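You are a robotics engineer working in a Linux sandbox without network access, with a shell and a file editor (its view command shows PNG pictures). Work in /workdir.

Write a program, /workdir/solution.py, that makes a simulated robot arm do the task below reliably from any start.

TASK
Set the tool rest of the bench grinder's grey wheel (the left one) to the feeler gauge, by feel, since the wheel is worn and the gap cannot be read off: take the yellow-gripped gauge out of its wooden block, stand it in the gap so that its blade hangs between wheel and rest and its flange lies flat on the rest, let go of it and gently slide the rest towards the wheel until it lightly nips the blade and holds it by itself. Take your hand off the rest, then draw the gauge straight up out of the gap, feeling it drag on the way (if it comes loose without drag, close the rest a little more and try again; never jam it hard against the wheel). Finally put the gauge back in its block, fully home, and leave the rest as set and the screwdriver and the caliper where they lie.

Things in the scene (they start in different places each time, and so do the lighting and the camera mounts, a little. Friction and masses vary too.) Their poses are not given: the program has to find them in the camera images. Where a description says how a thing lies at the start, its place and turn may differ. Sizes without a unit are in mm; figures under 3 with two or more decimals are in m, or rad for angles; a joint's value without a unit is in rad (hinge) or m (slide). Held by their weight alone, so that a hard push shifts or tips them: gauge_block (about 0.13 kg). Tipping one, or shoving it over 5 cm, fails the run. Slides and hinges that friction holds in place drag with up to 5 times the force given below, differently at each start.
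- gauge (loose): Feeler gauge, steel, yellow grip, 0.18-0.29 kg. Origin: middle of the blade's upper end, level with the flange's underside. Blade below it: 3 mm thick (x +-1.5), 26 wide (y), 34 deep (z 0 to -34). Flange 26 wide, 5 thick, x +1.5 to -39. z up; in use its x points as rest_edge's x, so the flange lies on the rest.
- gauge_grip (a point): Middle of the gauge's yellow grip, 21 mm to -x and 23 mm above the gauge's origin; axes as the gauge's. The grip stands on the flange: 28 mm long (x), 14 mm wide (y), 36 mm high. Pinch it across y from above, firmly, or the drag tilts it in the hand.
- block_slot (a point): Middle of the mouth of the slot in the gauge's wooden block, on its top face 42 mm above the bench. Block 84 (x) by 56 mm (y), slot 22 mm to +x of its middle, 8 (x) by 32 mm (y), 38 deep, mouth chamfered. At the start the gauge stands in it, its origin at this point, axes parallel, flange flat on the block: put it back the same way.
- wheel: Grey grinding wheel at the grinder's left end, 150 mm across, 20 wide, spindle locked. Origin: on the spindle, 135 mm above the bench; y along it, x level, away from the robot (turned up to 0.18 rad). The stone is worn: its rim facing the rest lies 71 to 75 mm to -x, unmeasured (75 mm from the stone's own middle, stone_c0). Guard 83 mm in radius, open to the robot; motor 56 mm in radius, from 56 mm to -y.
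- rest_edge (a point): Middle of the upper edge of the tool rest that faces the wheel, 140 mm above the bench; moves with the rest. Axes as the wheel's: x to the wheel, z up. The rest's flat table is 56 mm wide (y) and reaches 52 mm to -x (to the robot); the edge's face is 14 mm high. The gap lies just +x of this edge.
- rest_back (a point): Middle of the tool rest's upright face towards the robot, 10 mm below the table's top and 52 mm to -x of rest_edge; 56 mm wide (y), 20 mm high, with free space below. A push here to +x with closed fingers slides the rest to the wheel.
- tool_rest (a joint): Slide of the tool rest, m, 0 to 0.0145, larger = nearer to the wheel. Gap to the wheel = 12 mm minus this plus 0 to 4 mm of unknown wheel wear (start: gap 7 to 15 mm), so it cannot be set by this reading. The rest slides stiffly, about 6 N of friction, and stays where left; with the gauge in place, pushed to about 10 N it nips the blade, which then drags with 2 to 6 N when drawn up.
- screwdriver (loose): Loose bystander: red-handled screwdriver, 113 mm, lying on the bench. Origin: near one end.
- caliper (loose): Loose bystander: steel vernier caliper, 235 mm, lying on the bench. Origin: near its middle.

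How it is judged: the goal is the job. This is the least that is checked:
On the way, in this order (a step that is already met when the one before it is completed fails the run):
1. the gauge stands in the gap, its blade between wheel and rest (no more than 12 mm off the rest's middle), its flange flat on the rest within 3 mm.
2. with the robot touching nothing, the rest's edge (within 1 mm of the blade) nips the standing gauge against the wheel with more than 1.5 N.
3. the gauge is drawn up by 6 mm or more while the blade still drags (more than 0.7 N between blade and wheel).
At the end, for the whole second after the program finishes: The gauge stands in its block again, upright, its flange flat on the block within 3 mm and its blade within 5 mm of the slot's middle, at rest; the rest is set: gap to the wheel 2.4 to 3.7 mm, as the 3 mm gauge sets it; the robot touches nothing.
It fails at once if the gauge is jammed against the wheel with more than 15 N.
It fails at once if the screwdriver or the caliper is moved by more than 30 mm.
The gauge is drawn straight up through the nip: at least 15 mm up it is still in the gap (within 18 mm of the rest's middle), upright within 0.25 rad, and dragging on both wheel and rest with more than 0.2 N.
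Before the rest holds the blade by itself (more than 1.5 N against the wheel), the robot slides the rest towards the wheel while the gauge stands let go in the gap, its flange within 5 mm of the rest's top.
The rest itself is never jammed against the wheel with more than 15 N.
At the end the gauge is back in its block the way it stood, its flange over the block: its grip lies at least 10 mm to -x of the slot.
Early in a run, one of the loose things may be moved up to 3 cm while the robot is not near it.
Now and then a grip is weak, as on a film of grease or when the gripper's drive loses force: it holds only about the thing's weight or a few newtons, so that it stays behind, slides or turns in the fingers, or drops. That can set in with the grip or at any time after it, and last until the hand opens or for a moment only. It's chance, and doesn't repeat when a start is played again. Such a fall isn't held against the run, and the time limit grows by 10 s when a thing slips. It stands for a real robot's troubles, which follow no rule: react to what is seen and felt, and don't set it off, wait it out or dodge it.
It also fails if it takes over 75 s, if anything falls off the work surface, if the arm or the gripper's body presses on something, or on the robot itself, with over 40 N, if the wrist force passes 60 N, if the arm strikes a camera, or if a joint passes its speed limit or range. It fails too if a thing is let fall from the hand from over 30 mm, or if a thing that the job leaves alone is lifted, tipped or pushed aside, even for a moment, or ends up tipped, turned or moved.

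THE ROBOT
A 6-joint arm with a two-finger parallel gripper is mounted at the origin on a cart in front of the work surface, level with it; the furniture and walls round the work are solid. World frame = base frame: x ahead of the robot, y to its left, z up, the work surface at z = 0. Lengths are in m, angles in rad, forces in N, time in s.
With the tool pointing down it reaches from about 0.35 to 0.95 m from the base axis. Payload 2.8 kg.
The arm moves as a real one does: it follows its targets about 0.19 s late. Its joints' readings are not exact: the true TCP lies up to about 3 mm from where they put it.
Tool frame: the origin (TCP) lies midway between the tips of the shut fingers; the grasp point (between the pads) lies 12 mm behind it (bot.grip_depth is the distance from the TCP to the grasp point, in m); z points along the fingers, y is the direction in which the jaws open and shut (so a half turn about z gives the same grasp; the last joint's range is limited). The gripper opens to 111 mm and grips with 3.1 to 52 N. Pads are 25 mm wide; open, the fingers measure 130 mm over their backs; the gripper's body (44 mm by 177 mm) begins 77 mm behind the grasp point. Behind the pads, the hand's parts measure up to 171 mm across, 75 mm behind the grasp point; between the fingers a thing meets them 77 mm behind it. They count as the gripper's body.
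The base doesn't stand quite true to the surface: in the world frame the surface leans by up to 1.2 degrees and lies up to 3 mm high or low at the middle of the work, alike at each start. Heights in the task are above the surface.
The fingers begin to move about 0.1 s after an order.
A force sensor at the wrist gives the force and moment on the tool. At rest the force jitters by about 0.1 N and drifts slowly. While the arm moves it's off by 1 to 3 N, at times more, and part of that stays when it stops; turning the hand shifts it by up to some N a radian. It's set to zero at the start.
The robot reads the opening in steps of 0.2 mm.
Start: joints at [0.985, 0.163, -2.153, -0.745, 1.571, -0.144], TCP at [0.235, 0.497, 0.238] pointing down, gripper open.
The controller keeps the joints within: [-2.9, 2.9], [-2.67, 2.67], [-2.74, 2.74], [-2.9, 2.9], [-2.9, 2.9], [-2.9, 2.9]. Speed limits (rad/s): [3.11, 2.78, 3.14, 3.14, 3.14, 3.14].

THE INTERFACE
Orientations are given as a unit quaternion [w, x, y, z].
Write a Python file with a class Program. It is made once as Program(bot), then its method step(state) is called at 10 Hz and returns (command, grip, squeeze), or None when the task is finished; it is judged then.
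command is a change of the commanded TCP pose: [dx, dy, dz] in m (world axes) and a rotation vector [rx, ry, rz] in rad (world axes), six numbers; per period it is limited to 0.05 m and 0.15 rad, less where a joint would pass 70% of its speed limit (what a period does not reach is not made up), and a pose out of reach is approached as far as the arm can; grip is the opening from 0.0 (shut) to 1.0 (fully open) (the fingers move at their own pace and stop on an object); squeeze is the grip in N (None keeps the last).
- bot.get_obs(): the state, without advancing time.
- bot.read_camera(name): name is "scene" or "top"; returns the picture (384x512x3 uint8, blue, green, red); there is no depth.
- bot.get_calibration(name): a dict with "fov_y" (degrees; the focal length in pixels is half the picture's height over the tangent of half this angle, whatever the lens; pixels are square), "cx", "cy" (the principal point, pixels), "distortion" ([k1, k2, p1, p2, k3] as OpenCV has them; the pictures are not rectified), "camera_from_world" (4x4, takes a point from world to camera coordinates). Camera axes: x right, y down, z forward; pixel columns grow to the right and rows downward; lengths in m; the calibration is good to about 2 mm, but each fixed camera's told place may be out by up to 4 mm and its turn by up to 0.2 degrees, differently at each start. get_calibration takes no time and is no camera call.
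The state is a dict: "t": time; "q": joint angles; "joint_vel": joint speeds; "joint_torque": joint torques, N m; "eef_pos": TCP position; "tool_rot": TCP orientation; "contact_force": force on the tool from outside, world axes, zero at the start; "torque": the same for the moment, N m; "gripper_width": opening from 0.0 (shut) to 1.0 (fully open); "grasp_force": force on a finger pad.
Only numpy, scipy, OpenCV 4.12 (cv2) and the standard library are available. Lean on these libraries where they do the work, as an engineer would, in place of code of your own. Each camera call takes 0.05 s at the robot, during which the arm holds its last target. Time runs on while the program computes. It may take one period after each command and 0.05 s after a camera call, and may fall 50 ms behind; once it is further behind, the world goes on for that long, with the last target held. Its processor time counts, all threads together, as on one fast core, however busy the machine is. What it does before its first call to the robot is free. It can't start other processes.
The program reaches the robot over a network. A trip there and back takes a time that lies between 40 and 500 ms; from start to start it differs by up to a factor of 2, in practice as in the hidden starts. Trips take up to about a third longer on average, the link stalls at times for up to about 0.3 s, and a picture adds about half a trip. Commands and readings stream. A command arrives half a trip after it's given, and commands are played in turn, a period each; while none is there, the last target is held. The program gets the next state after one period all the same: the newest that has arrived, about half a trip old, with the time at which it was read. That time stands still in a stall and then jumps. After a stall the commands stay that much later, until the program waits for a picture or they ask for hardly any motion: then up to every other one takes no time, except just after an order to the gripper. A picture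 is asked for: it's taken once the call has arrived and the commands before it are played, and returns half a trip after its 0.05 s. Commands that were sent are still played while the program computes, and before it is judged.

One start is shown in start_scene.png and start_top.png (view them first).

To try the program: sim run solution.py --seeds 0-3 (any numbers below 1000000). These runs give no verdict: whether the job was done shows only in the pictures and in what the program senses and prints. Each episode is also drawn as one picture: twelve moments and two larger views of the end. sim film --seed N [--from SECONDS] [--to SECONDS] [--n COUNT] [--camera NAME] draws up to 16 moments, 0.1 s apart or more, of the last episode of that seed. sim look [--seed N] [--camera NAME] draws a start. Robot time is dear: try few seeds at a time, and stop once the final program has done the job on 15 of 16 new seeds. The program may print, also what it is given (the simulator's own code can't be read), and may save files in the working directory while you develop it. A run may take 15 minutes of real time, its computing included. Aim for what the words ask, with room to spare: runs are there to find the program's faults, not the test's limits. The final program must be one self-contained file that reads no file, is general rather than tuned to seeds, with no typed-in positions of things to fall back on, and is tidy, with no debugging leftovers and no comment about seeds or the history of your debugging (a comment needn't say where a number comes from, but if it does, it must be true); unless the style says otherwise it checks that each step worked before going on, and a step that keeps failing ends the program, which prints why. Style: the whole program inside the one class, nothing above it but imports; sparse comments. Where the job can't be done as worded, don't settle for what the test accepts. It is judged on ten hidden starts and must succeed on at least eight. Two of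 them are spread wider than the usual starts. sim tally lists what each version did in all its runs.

```bash
cd /workdir; ls -la; sim --help; sim run --help; sim film --help; sim look --help; nproc; python3 -V
```

View /workdir/start_scene.png

View /workdir/start_top.png

```text
total 552
drwxr-xr-x  3 agent agent   4096 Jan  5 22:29 .
drwxr-xr-x 23 root  root    4096 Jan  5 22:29 ..
drwxr-xr-x  2 agent agent   4096 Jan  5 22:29 pics
-rw-r--r--  1 agent agent 338149 Jan  1  1970 start_scene.png
-rw-r--r--  1 agent agent 211647 Jan  1  1970 start_top.png
usage: sim [-h] {run,look,film,tally} ...

positional arguments:
  {run,look,film,tally}

options:
  -h, --help            show this help message and exit
usage: sim run [-h] [--seeds SEEDS] [--film] program

positional arguments:
  program

options:
  -h, --help     show this help message and exit
  --seeds SEEDS
  --film
usage: sim film [-h] [--seed SEED] [--from START] [--to STOP] [--n N]
                [--camera CAMERA]

options:
  -h, --help       show this help message and exit
  --seed SEED
  --from START
  --to STOP
  --n N
  --camera CAMERA
usage: sim look [-h] [--seed SEED] [--camera CAMERA]

options:
  -h, --help       show this help message and exit
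  --seed SEED
  --camera CAMERA
4
Python 3.13.15
```

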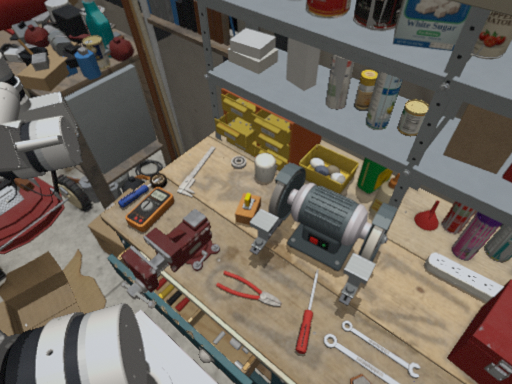

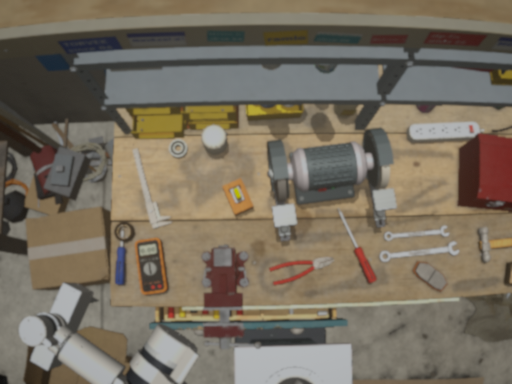

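```bash
cd /workdir; mkdir -p data; cat > probe.py <<'E'
import numpy as np, pickle, os, time
class Program:
    def __init__(s, bot):
        s.bot=bot
        d={}
        for n in ('scene','top'):
            d[n]=[bot.read_camera(n) for i in range(3)]
            d[n+'_cal']=bot.get_calibration(n)
            print(n,d[n+'_cal'])
        d['obs']=bot.get_obs()
        print(d['obs'], bot.grip_depth, [a for a in dir(bot) if not a.startswith('_')])
        pickle.dump(d,open('/workdir/data/p_%d.pkl'%time.time_ns(),'wb'))
    def step(s,st):
        return None
E
time sim run probe.py --seeds 0-0; ls -la data pics; sim look --seed 1; sim tally
```

```text
seed 0: ran (2.44 s)
  peaks (forces smoothed over 0.04 s; joint_speed as a share of its limit): {'wrist_N': 0.02, 'joint_speed': 0.0}
  printed:
    scene {'fov_y': 56.40590259605478, 'cx': 259.8266639416785, 'cy': 195.9238721141788, 'distortion': array([0.01861073, 0.        , 0.        , 0.        , 0.        ]), 'camera_from_world': array([[ 0.61901653, -0.78516725, -0.01819125, -0.25741837],
           [-0.61623084, -0.47120854, -0.63104839,  0.41947568],
           [ 0.48690665,  0.40183939, -0.77553015,  0.78707147],
           [ 0.        ,  0.        ,  0.        ,  1.        ]])}
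    top {'fov_y': 40.506214506485826, 'cx': 258.4140795418928, 'cy': 191.10583600839976, 'distortion': array([-0.2420321,  0.       ,  0.       ,  0.       ,  0.       ]), 'camera_from_world': array([[ 0.00406406, -0.99997373, -0.00600226,  0.10592525],
           [-0.98471872, -0.00295688, -0.17412723,  0.55492142],
           [ 0.17410491,  0.0066182 , -0.98470487,  1.32084968],
           [ 0.        ,  0.        ,  0.        ,  1.        ]])}
    {'t': 1.1, 'q': array([ 0.98455733,  0.16309616, -2.1538093 , -0.74447219,  1.57080666,
           -0.14445643]), 'joint_vel': array([ 3.96905265e-03, -1.57150306e-03,  2.20860954e-04, -1.30144343e-03,
           -8.69677347e-05,  3.05575482e-04]), 'joint_torque': array([ 2.94208616e-01, -2.32411019e+01,  2.49999164e+01, -4.35066004e+00,
            1.02364421e-02,  3.69884671e-03]), 'eef_pos': array([0.23493234, 0.4968033 , 0.23783308]), 'tool_rot': array([ 3.29059024e-04,  8.44852240e-01,  5.34999087e-01, -7.49427712e-04]), 'contact_force': array([-0.01809131,  0.02922588, -0.02162384]), 'torque': array([ 0.00929867, -0.01799654, -0.00397567]), 'grasp_force': 0.0, 'gripper_width': 0.9998377793799567} 0.0115 ['PlanningError', 'get_calibration', 'get_obs', 'grip_depth', 'read_camera']
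1 run
data:
total 3468
drwxr-xr-x 2 agent agent    4096 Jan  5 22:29 .
drwxr-xr-x 4 agent agent    4096 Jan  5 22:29 ..
-rw-r--r-- 1 agent agent 3540623 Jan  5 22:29 p_1799188197979140166.pkl

pics:
total 8
drwxr-xr-x 2 agent agent 4096 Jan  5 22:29 .
drwxr-xr-x 4 agent agent 4096 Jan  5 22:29 ..
picture: /workdir/pics/look_1.png
version 1, probe.py: 1 runs, on seeds 0; peak wrist force 0 N, highest fall 0 mm, largest shift of a thing to be left alone 0 mm
The program as it stands hasn't run.

real	0m6.407s
user	0m0.030s
sys	0m0.000s
```

```bash
cd /workdir; cat > v.py <<'E'
import pickle,glob,cv2,numpy as np
d=pickle.load(open(sorted(glob.glob('data/p_*'))[0],'rb'))
for n in ('scene','top'):
    T=d[n+'_cal']['camera_from_world']; print(n,np.linalg.inv(T)[:3,3]); a=np.array(d[n],float); print(np.std(a[0]-a[1])/1.41)
a=cv2.resize(d['scene'][0][150:280,215:345],None,fx=7,fy=7,interpolation=cv2.INTER_CUBIC)
b=cv2.resize(d['top'][0][125:255,205:335],None,fx=7,fy=7,interpolation=cv2.INTER_CUBIC)
cv2.imwrite('pics/z.png',np.hstack([a,b]))
print(cv2.imread('pics/look_1.png').shape)
E
python3 v.py; sim look --seed 1 --camera foo
```

View /workdir/pics/z.png

View /workdir/pics/look_1.png

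```text
scene [ 0.03460974 -0.32073227  0.87042435]
1.1510544453646
top [0.31604461 0.09882166 1.39790983]
0.4386000845688113
(384, 512, 3)
refused: cameras: scene, top
```

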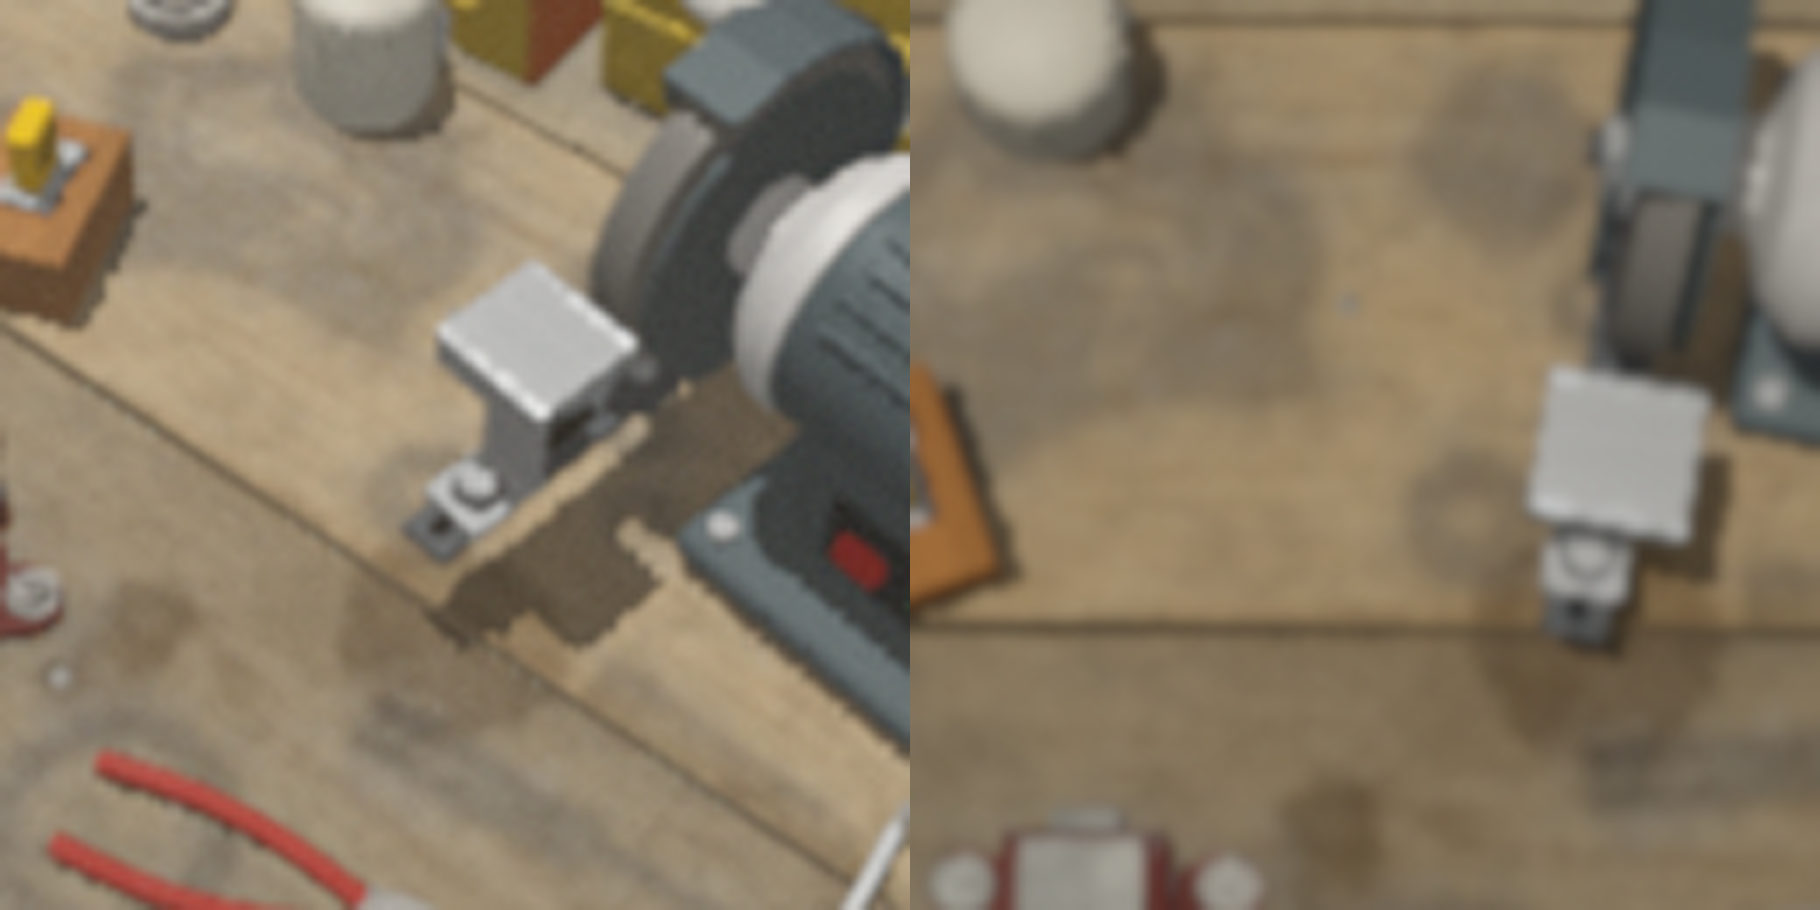

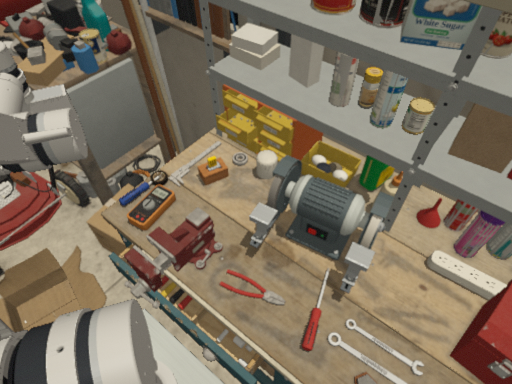

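```bash
cd /workdir; sed -i 's/range(3)/range(1)/; /print/d' probe.py; sim run probe.py --seeds 1-11 | grep -c ran; for s in $(seq 12 35); do sim look --seed $s --camera top >/dev/null; ls pics/look*$s* ; done | head -3
cat > v.py <<'E'
import pickle,glob,cv2,numpy as np
A=[];B=[]
for f in sorted(glob.glob('data/p_*')):
    d=pickle.load(open(f,'rb'))
    print([ (np.linalg.inv(d[n+'_cal']['camera_from_world'])[:3,3].round(3),round(d[n+'_cal']['fov_y'],1),d[n+'_cal']['distortion'][0].round(3)) for n in ('scene','top')], d['obs']['t'])
    A.append(cv2.resize(d['scene'][0][130:300,160:400],None,fx=2,fy=2,interpolation=cv2.INTER_CUBIC))
    B.append(cv2.resize(d['top'][0][110:280,120:360],None,fx=2,fy=2,interpolation=cv2.INTER_CUBIC))
for n,L in (('A',A),('B',B)):
    cv2.imwrite(f'pics/{n}.png',np.vstack([np.hstack(L[i:i+4]) for i in (0,4,8)]))
E
python3 v.py; ls pics
```

View /workdir/pics/A.png

View /workdir/pics/B.png

```text
11
[(array([ 0.035, -0.321,  0.87 ]), 56.4, np.float64(0.019)), (array([0.316, 0.099, 1.398]), 40.5, np.float64(-0.242))] 1.1
[(array([ 0.05 , -0.303,  0.875]), 56.4, np.float64(0.019)), (array([0.318, 0.087, 1.395]), 40.5, np.float64(-0.242))] 0.2917
[(array([ 0.039, -0.312,  0.885]), 56.4, np.float64(0.019)), (array([0.318, 0.08 , 1.417]), 40.5, np.float64(-0.242))] 0.25
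[(array([ 0.03 , -0.323,  0.881]), 56.4, np.float64(0.019)), (array([0.302, 0.081, 1.421]), 40.5, np.float64(-0.242))] 0.35
[(array([ 0.046, -0.3  ,  0.895]), 56.4, np.float64(0.019)), (array([0.32 , 0.086, 1.392]), 40.5, np.float64(-0.242))] 0.2583
[(array([ 0.041, -0.294,  0.873]), 56.4, np.float64(0.019)), (array([0.294, 0.086, 1.421]), 40.5, np.float64(-0.242))] 0.4667
[(array([ 0.051, -0.295,  0.897]), 56.4, np.float64(0.019)), (array([0.302, 0.067, 1.421]), 40.5, np.float64(-0.242))] 0.2833
[(array([ 0.021, -0.316,  0.868]), 56.4, np.float64(0.019)), (array([0.32 , 0.097, 1.391]), 40.5, np.float64(-0.242))] 0.35
[(array([ 0.018, -0.303,  0.892]), 56.4, np.float64(0.019)), (array([0.293, 0.094, 1.411]), 40.5, np.float64(-0.242))] 0.3167
[(array([ 0.021, -0.301,  0.87 ]), 56.4, np.float64(0.019)), (array([0.306, 0.084, 1.425]), 40.5, np.float64(-0.242))] 0.3167
[(array([ 0.022, -0.298,  0.893]), 56.4, np.float64(0.019)), (array([0.296, 0.085, 1.392]), 40.5, np.float64(-0.242))] 0.3167
[(array([ 0.032, -0.29 ,  0.872]), 56.4, np.float64(0.019)), (array([0.29 , 0.08 , 1.417]), 40.5, np.float64(-0.242))] 0.225
A.png
B.png
look_1.png
look_10.png
look_11.png
look_12.png
look_13.png
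look_14.png
look_15.png
look_16.png
look_17.png
look_18.png
look_19.png
look_20.png
look_21.png
look_22.png
look_23.png
look_24.png
look_25.png
look_26.png
look_3.png
look_4.png
look_5.png
look_6.png
look_7.png
look_8.png
look_9.png
z.png
ls: cannot access 'pics/look*12*': No such file or directory
ls: cannot access 'pics/look*13*': No such file or directory
ls: cannot access 'pics/look*14*': No such file or directory
ls: cannot access 'pics/look*15*': No such file or directory
ls: cannot access 'pics/look*16*': No such file or directory
ls: cannot access 'pics/look*17*': No such file or directory
ls: cannot access 'pics/look*18*': No such file or directory
ls: cannot access 'pics/look*19*': No such file or directory
ls: cannot access 'pics/look*20*': No such file or directory
ls: cannot access 'pics/look*21*': No such file or directory
ls: cannot access 'pics/look*22*': No such file or directory
ls: cannot access 'pics/look*23*': No such file or directory
ls: cannot access 'pics/look*24*': No such file or directory
ls: cannot access 'pics/look*25*': No such file or directory
ls: cannot access 'pics/look*26*': No such file or directory
ls: cannot access 'pics/look*27*': No such file or directory
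ls: cannot access 'pics/look*28*': No such file or directory
ls: cannot access 'pics/look*29*': No such file or directory
ls: cannot access 'pics/look*30*': No such file or directory
ls: cannot access 'pics/look*31*': No such file or directory
ls: cannot access 'pics/look*32*': No such file or directory
ls: cannot access 'pics/look*33*': No such file or directory
ls: cannot access 'pics/look*34*': No such file or directory
ls: cannot access 'pics/look*35*': No such file or directory
```

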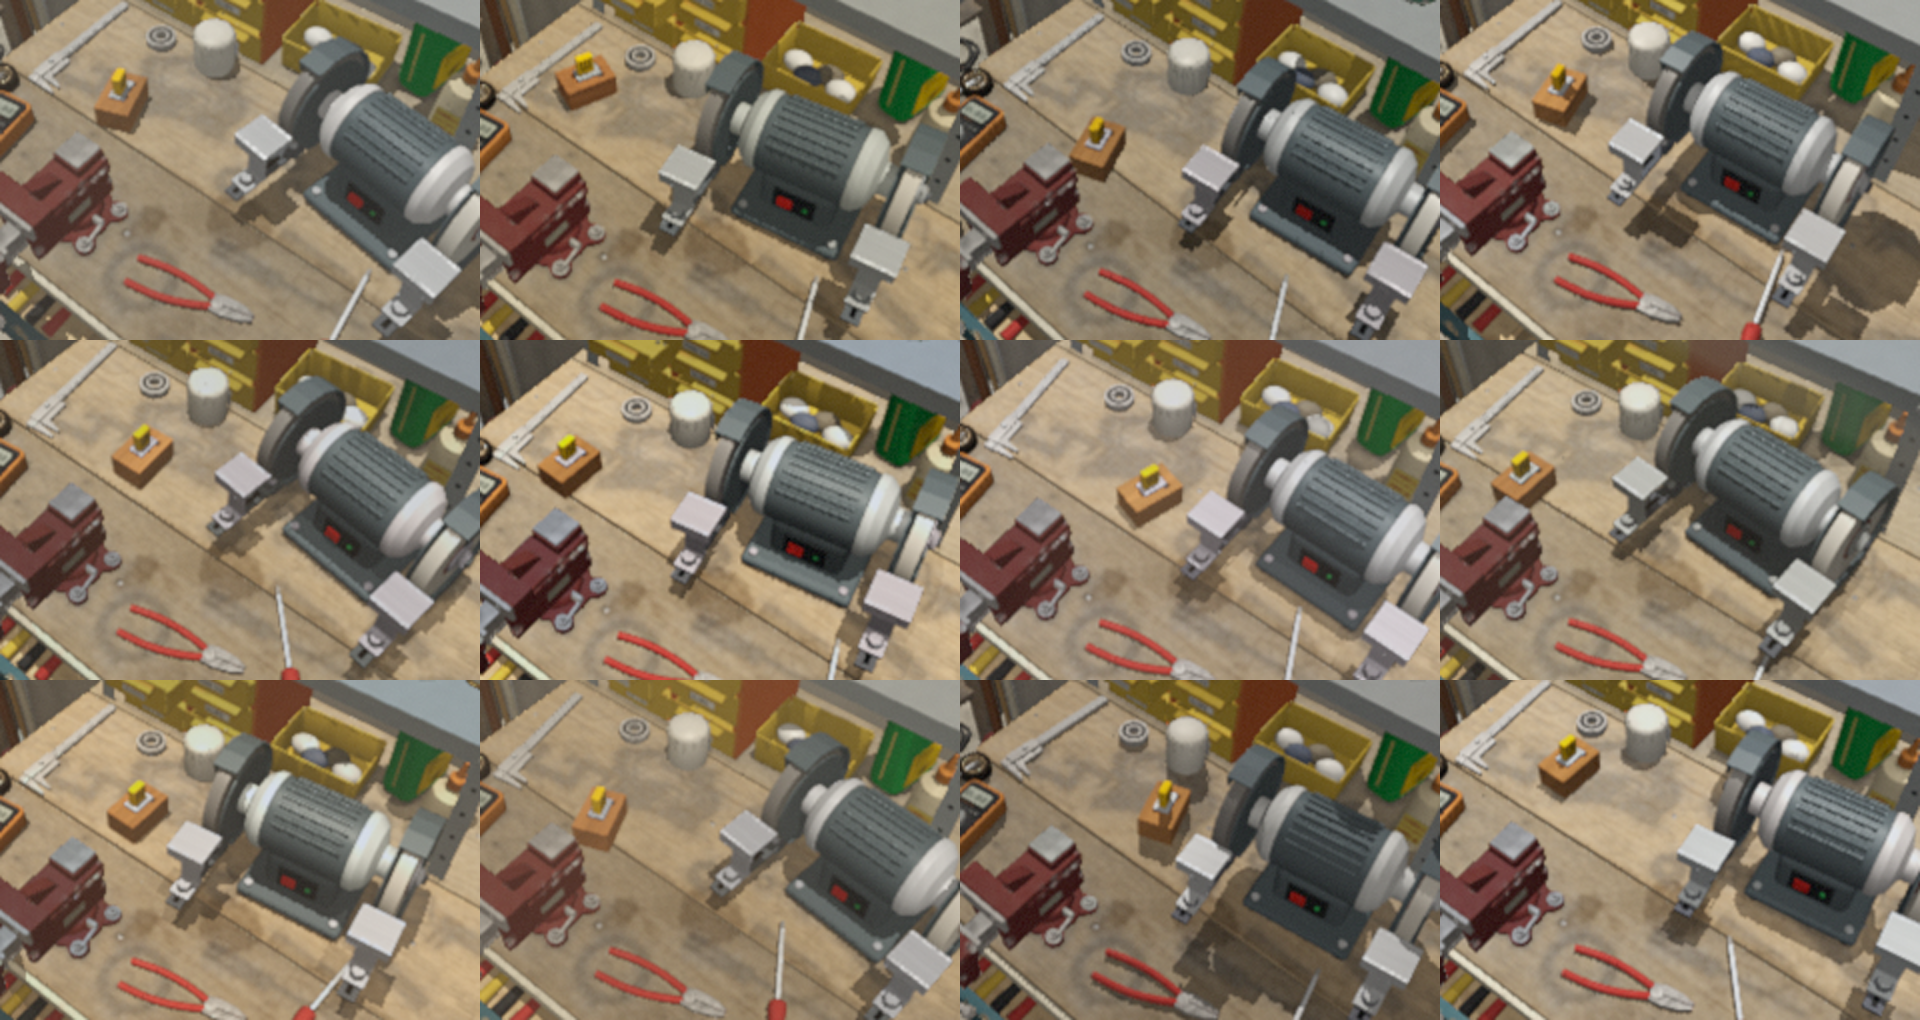

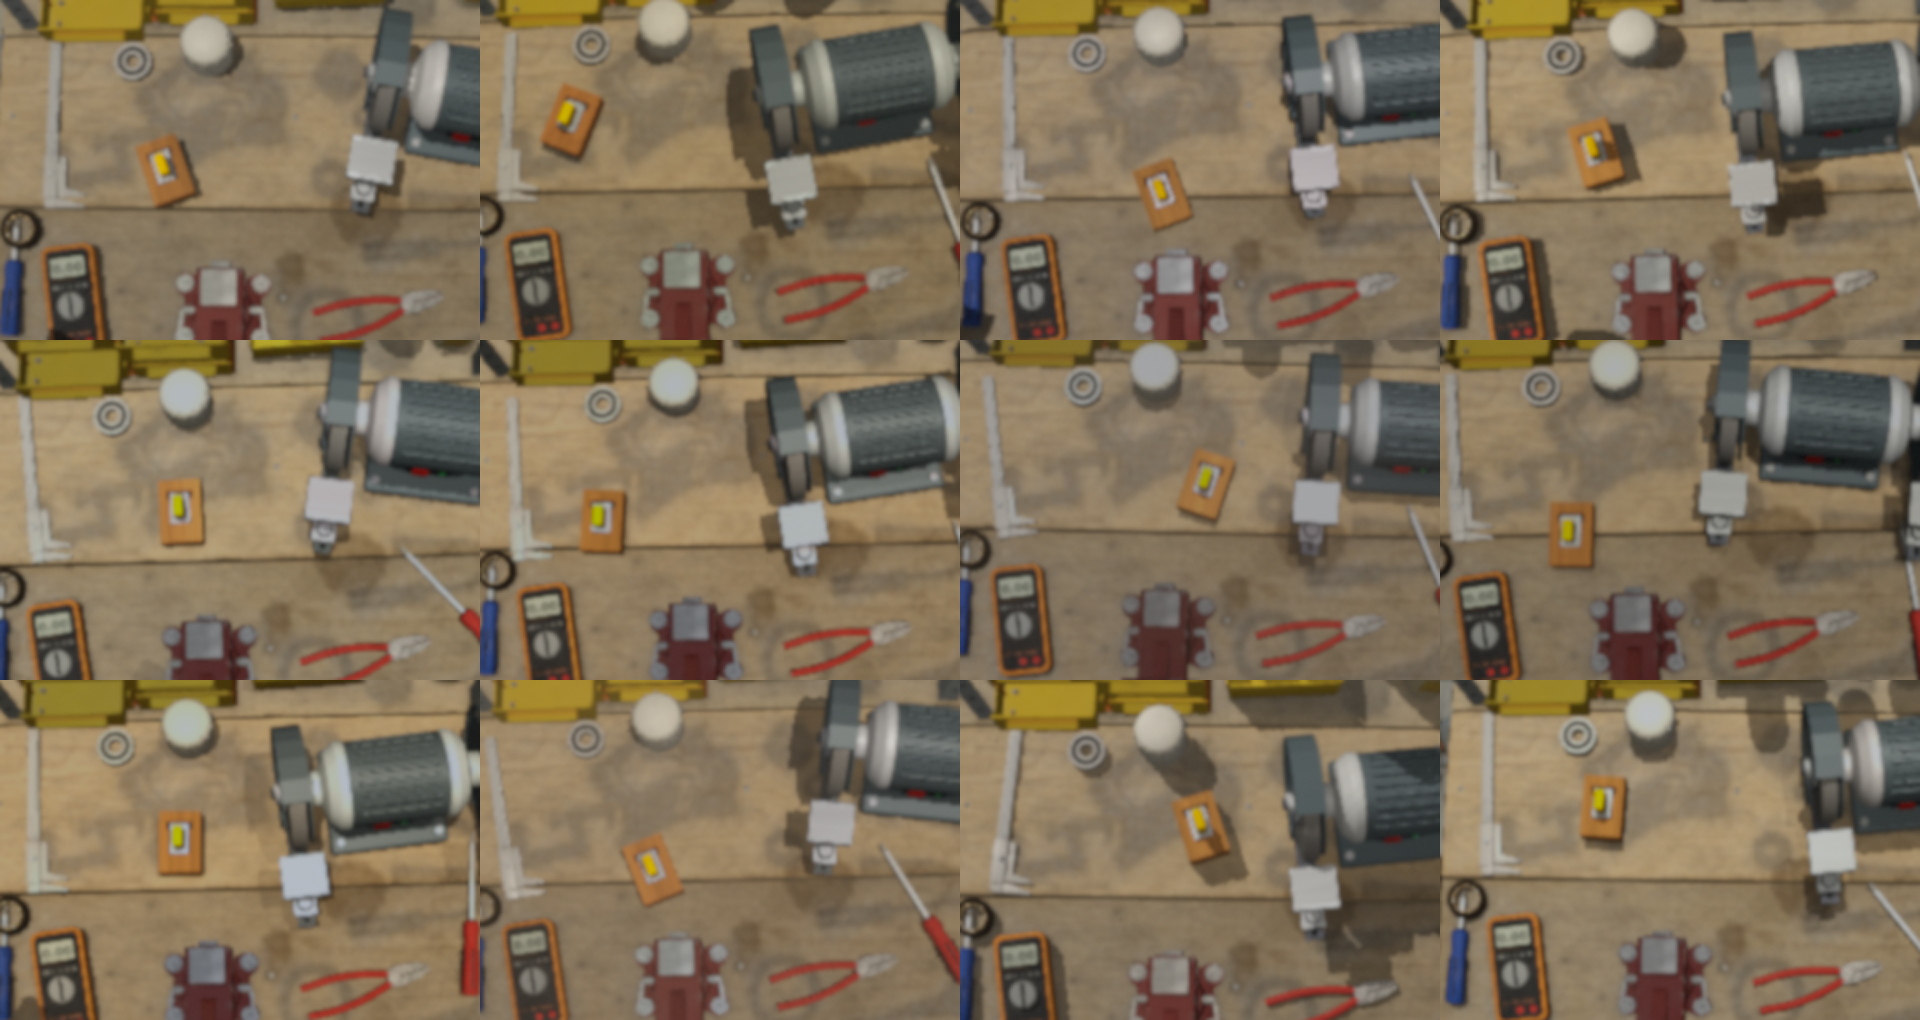

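```bash
cd /workdir; rm pics/look_*; cat > v.py <<'E'
import pickle,glob,cv2,numpy as np
def proj(cal,P):
    T=cal['camera_from_world']; c=P@T[:3,:3].T+T[:3,3]; u=c[...,:2]/c[...,2:]
    f=192/np.tan(np.radians(cal['fov_y'])/2)
    return u*(1+cal['distortion'][0]*(u**2).sum(-1,keepdims=True))*f+[cal['cx'],cal['cy']]
fs=sorted(glob.glob('data/p_*'))
R=[]
for k in (0,3):
  d=pickle.load(open(fs[k],'rb'));L=[]
  for n in ('scene','top'):
    X,Y=np.meshgrid(np.arange(.8,.3,-.001),np.arange(.55,-.4,-.001),indexing='ij')
    uv=proj(d[n+'_cal'],np.stack([X,Y,X*0+.14],-1)).astype('f')
    L.append(cv2.remap(d[n][0],uv,None,cv2.INTER_CUBIC))
  R.append(np.hstack(L))
cv2.imwrite('pics/z.png',np.vstack(R))
d=pickle.load(open(fs[0],'rb'))
a=[cv2.resize(x,None,fx=12,fy=12,interpolation=cv2.INTER_NEAREST) for x in (d['scene'][0][158:198,200:240],d['top'][0][175:215,183:223],d['scene'][0][182:222,272:312],d['top'][0][172:212,286:326])]
cv2.imwrite('pics/y.png',np.hstack(a))
E
python3 v.py
```

View /workdir/pics/z.png

View /workdir/pics/y.png

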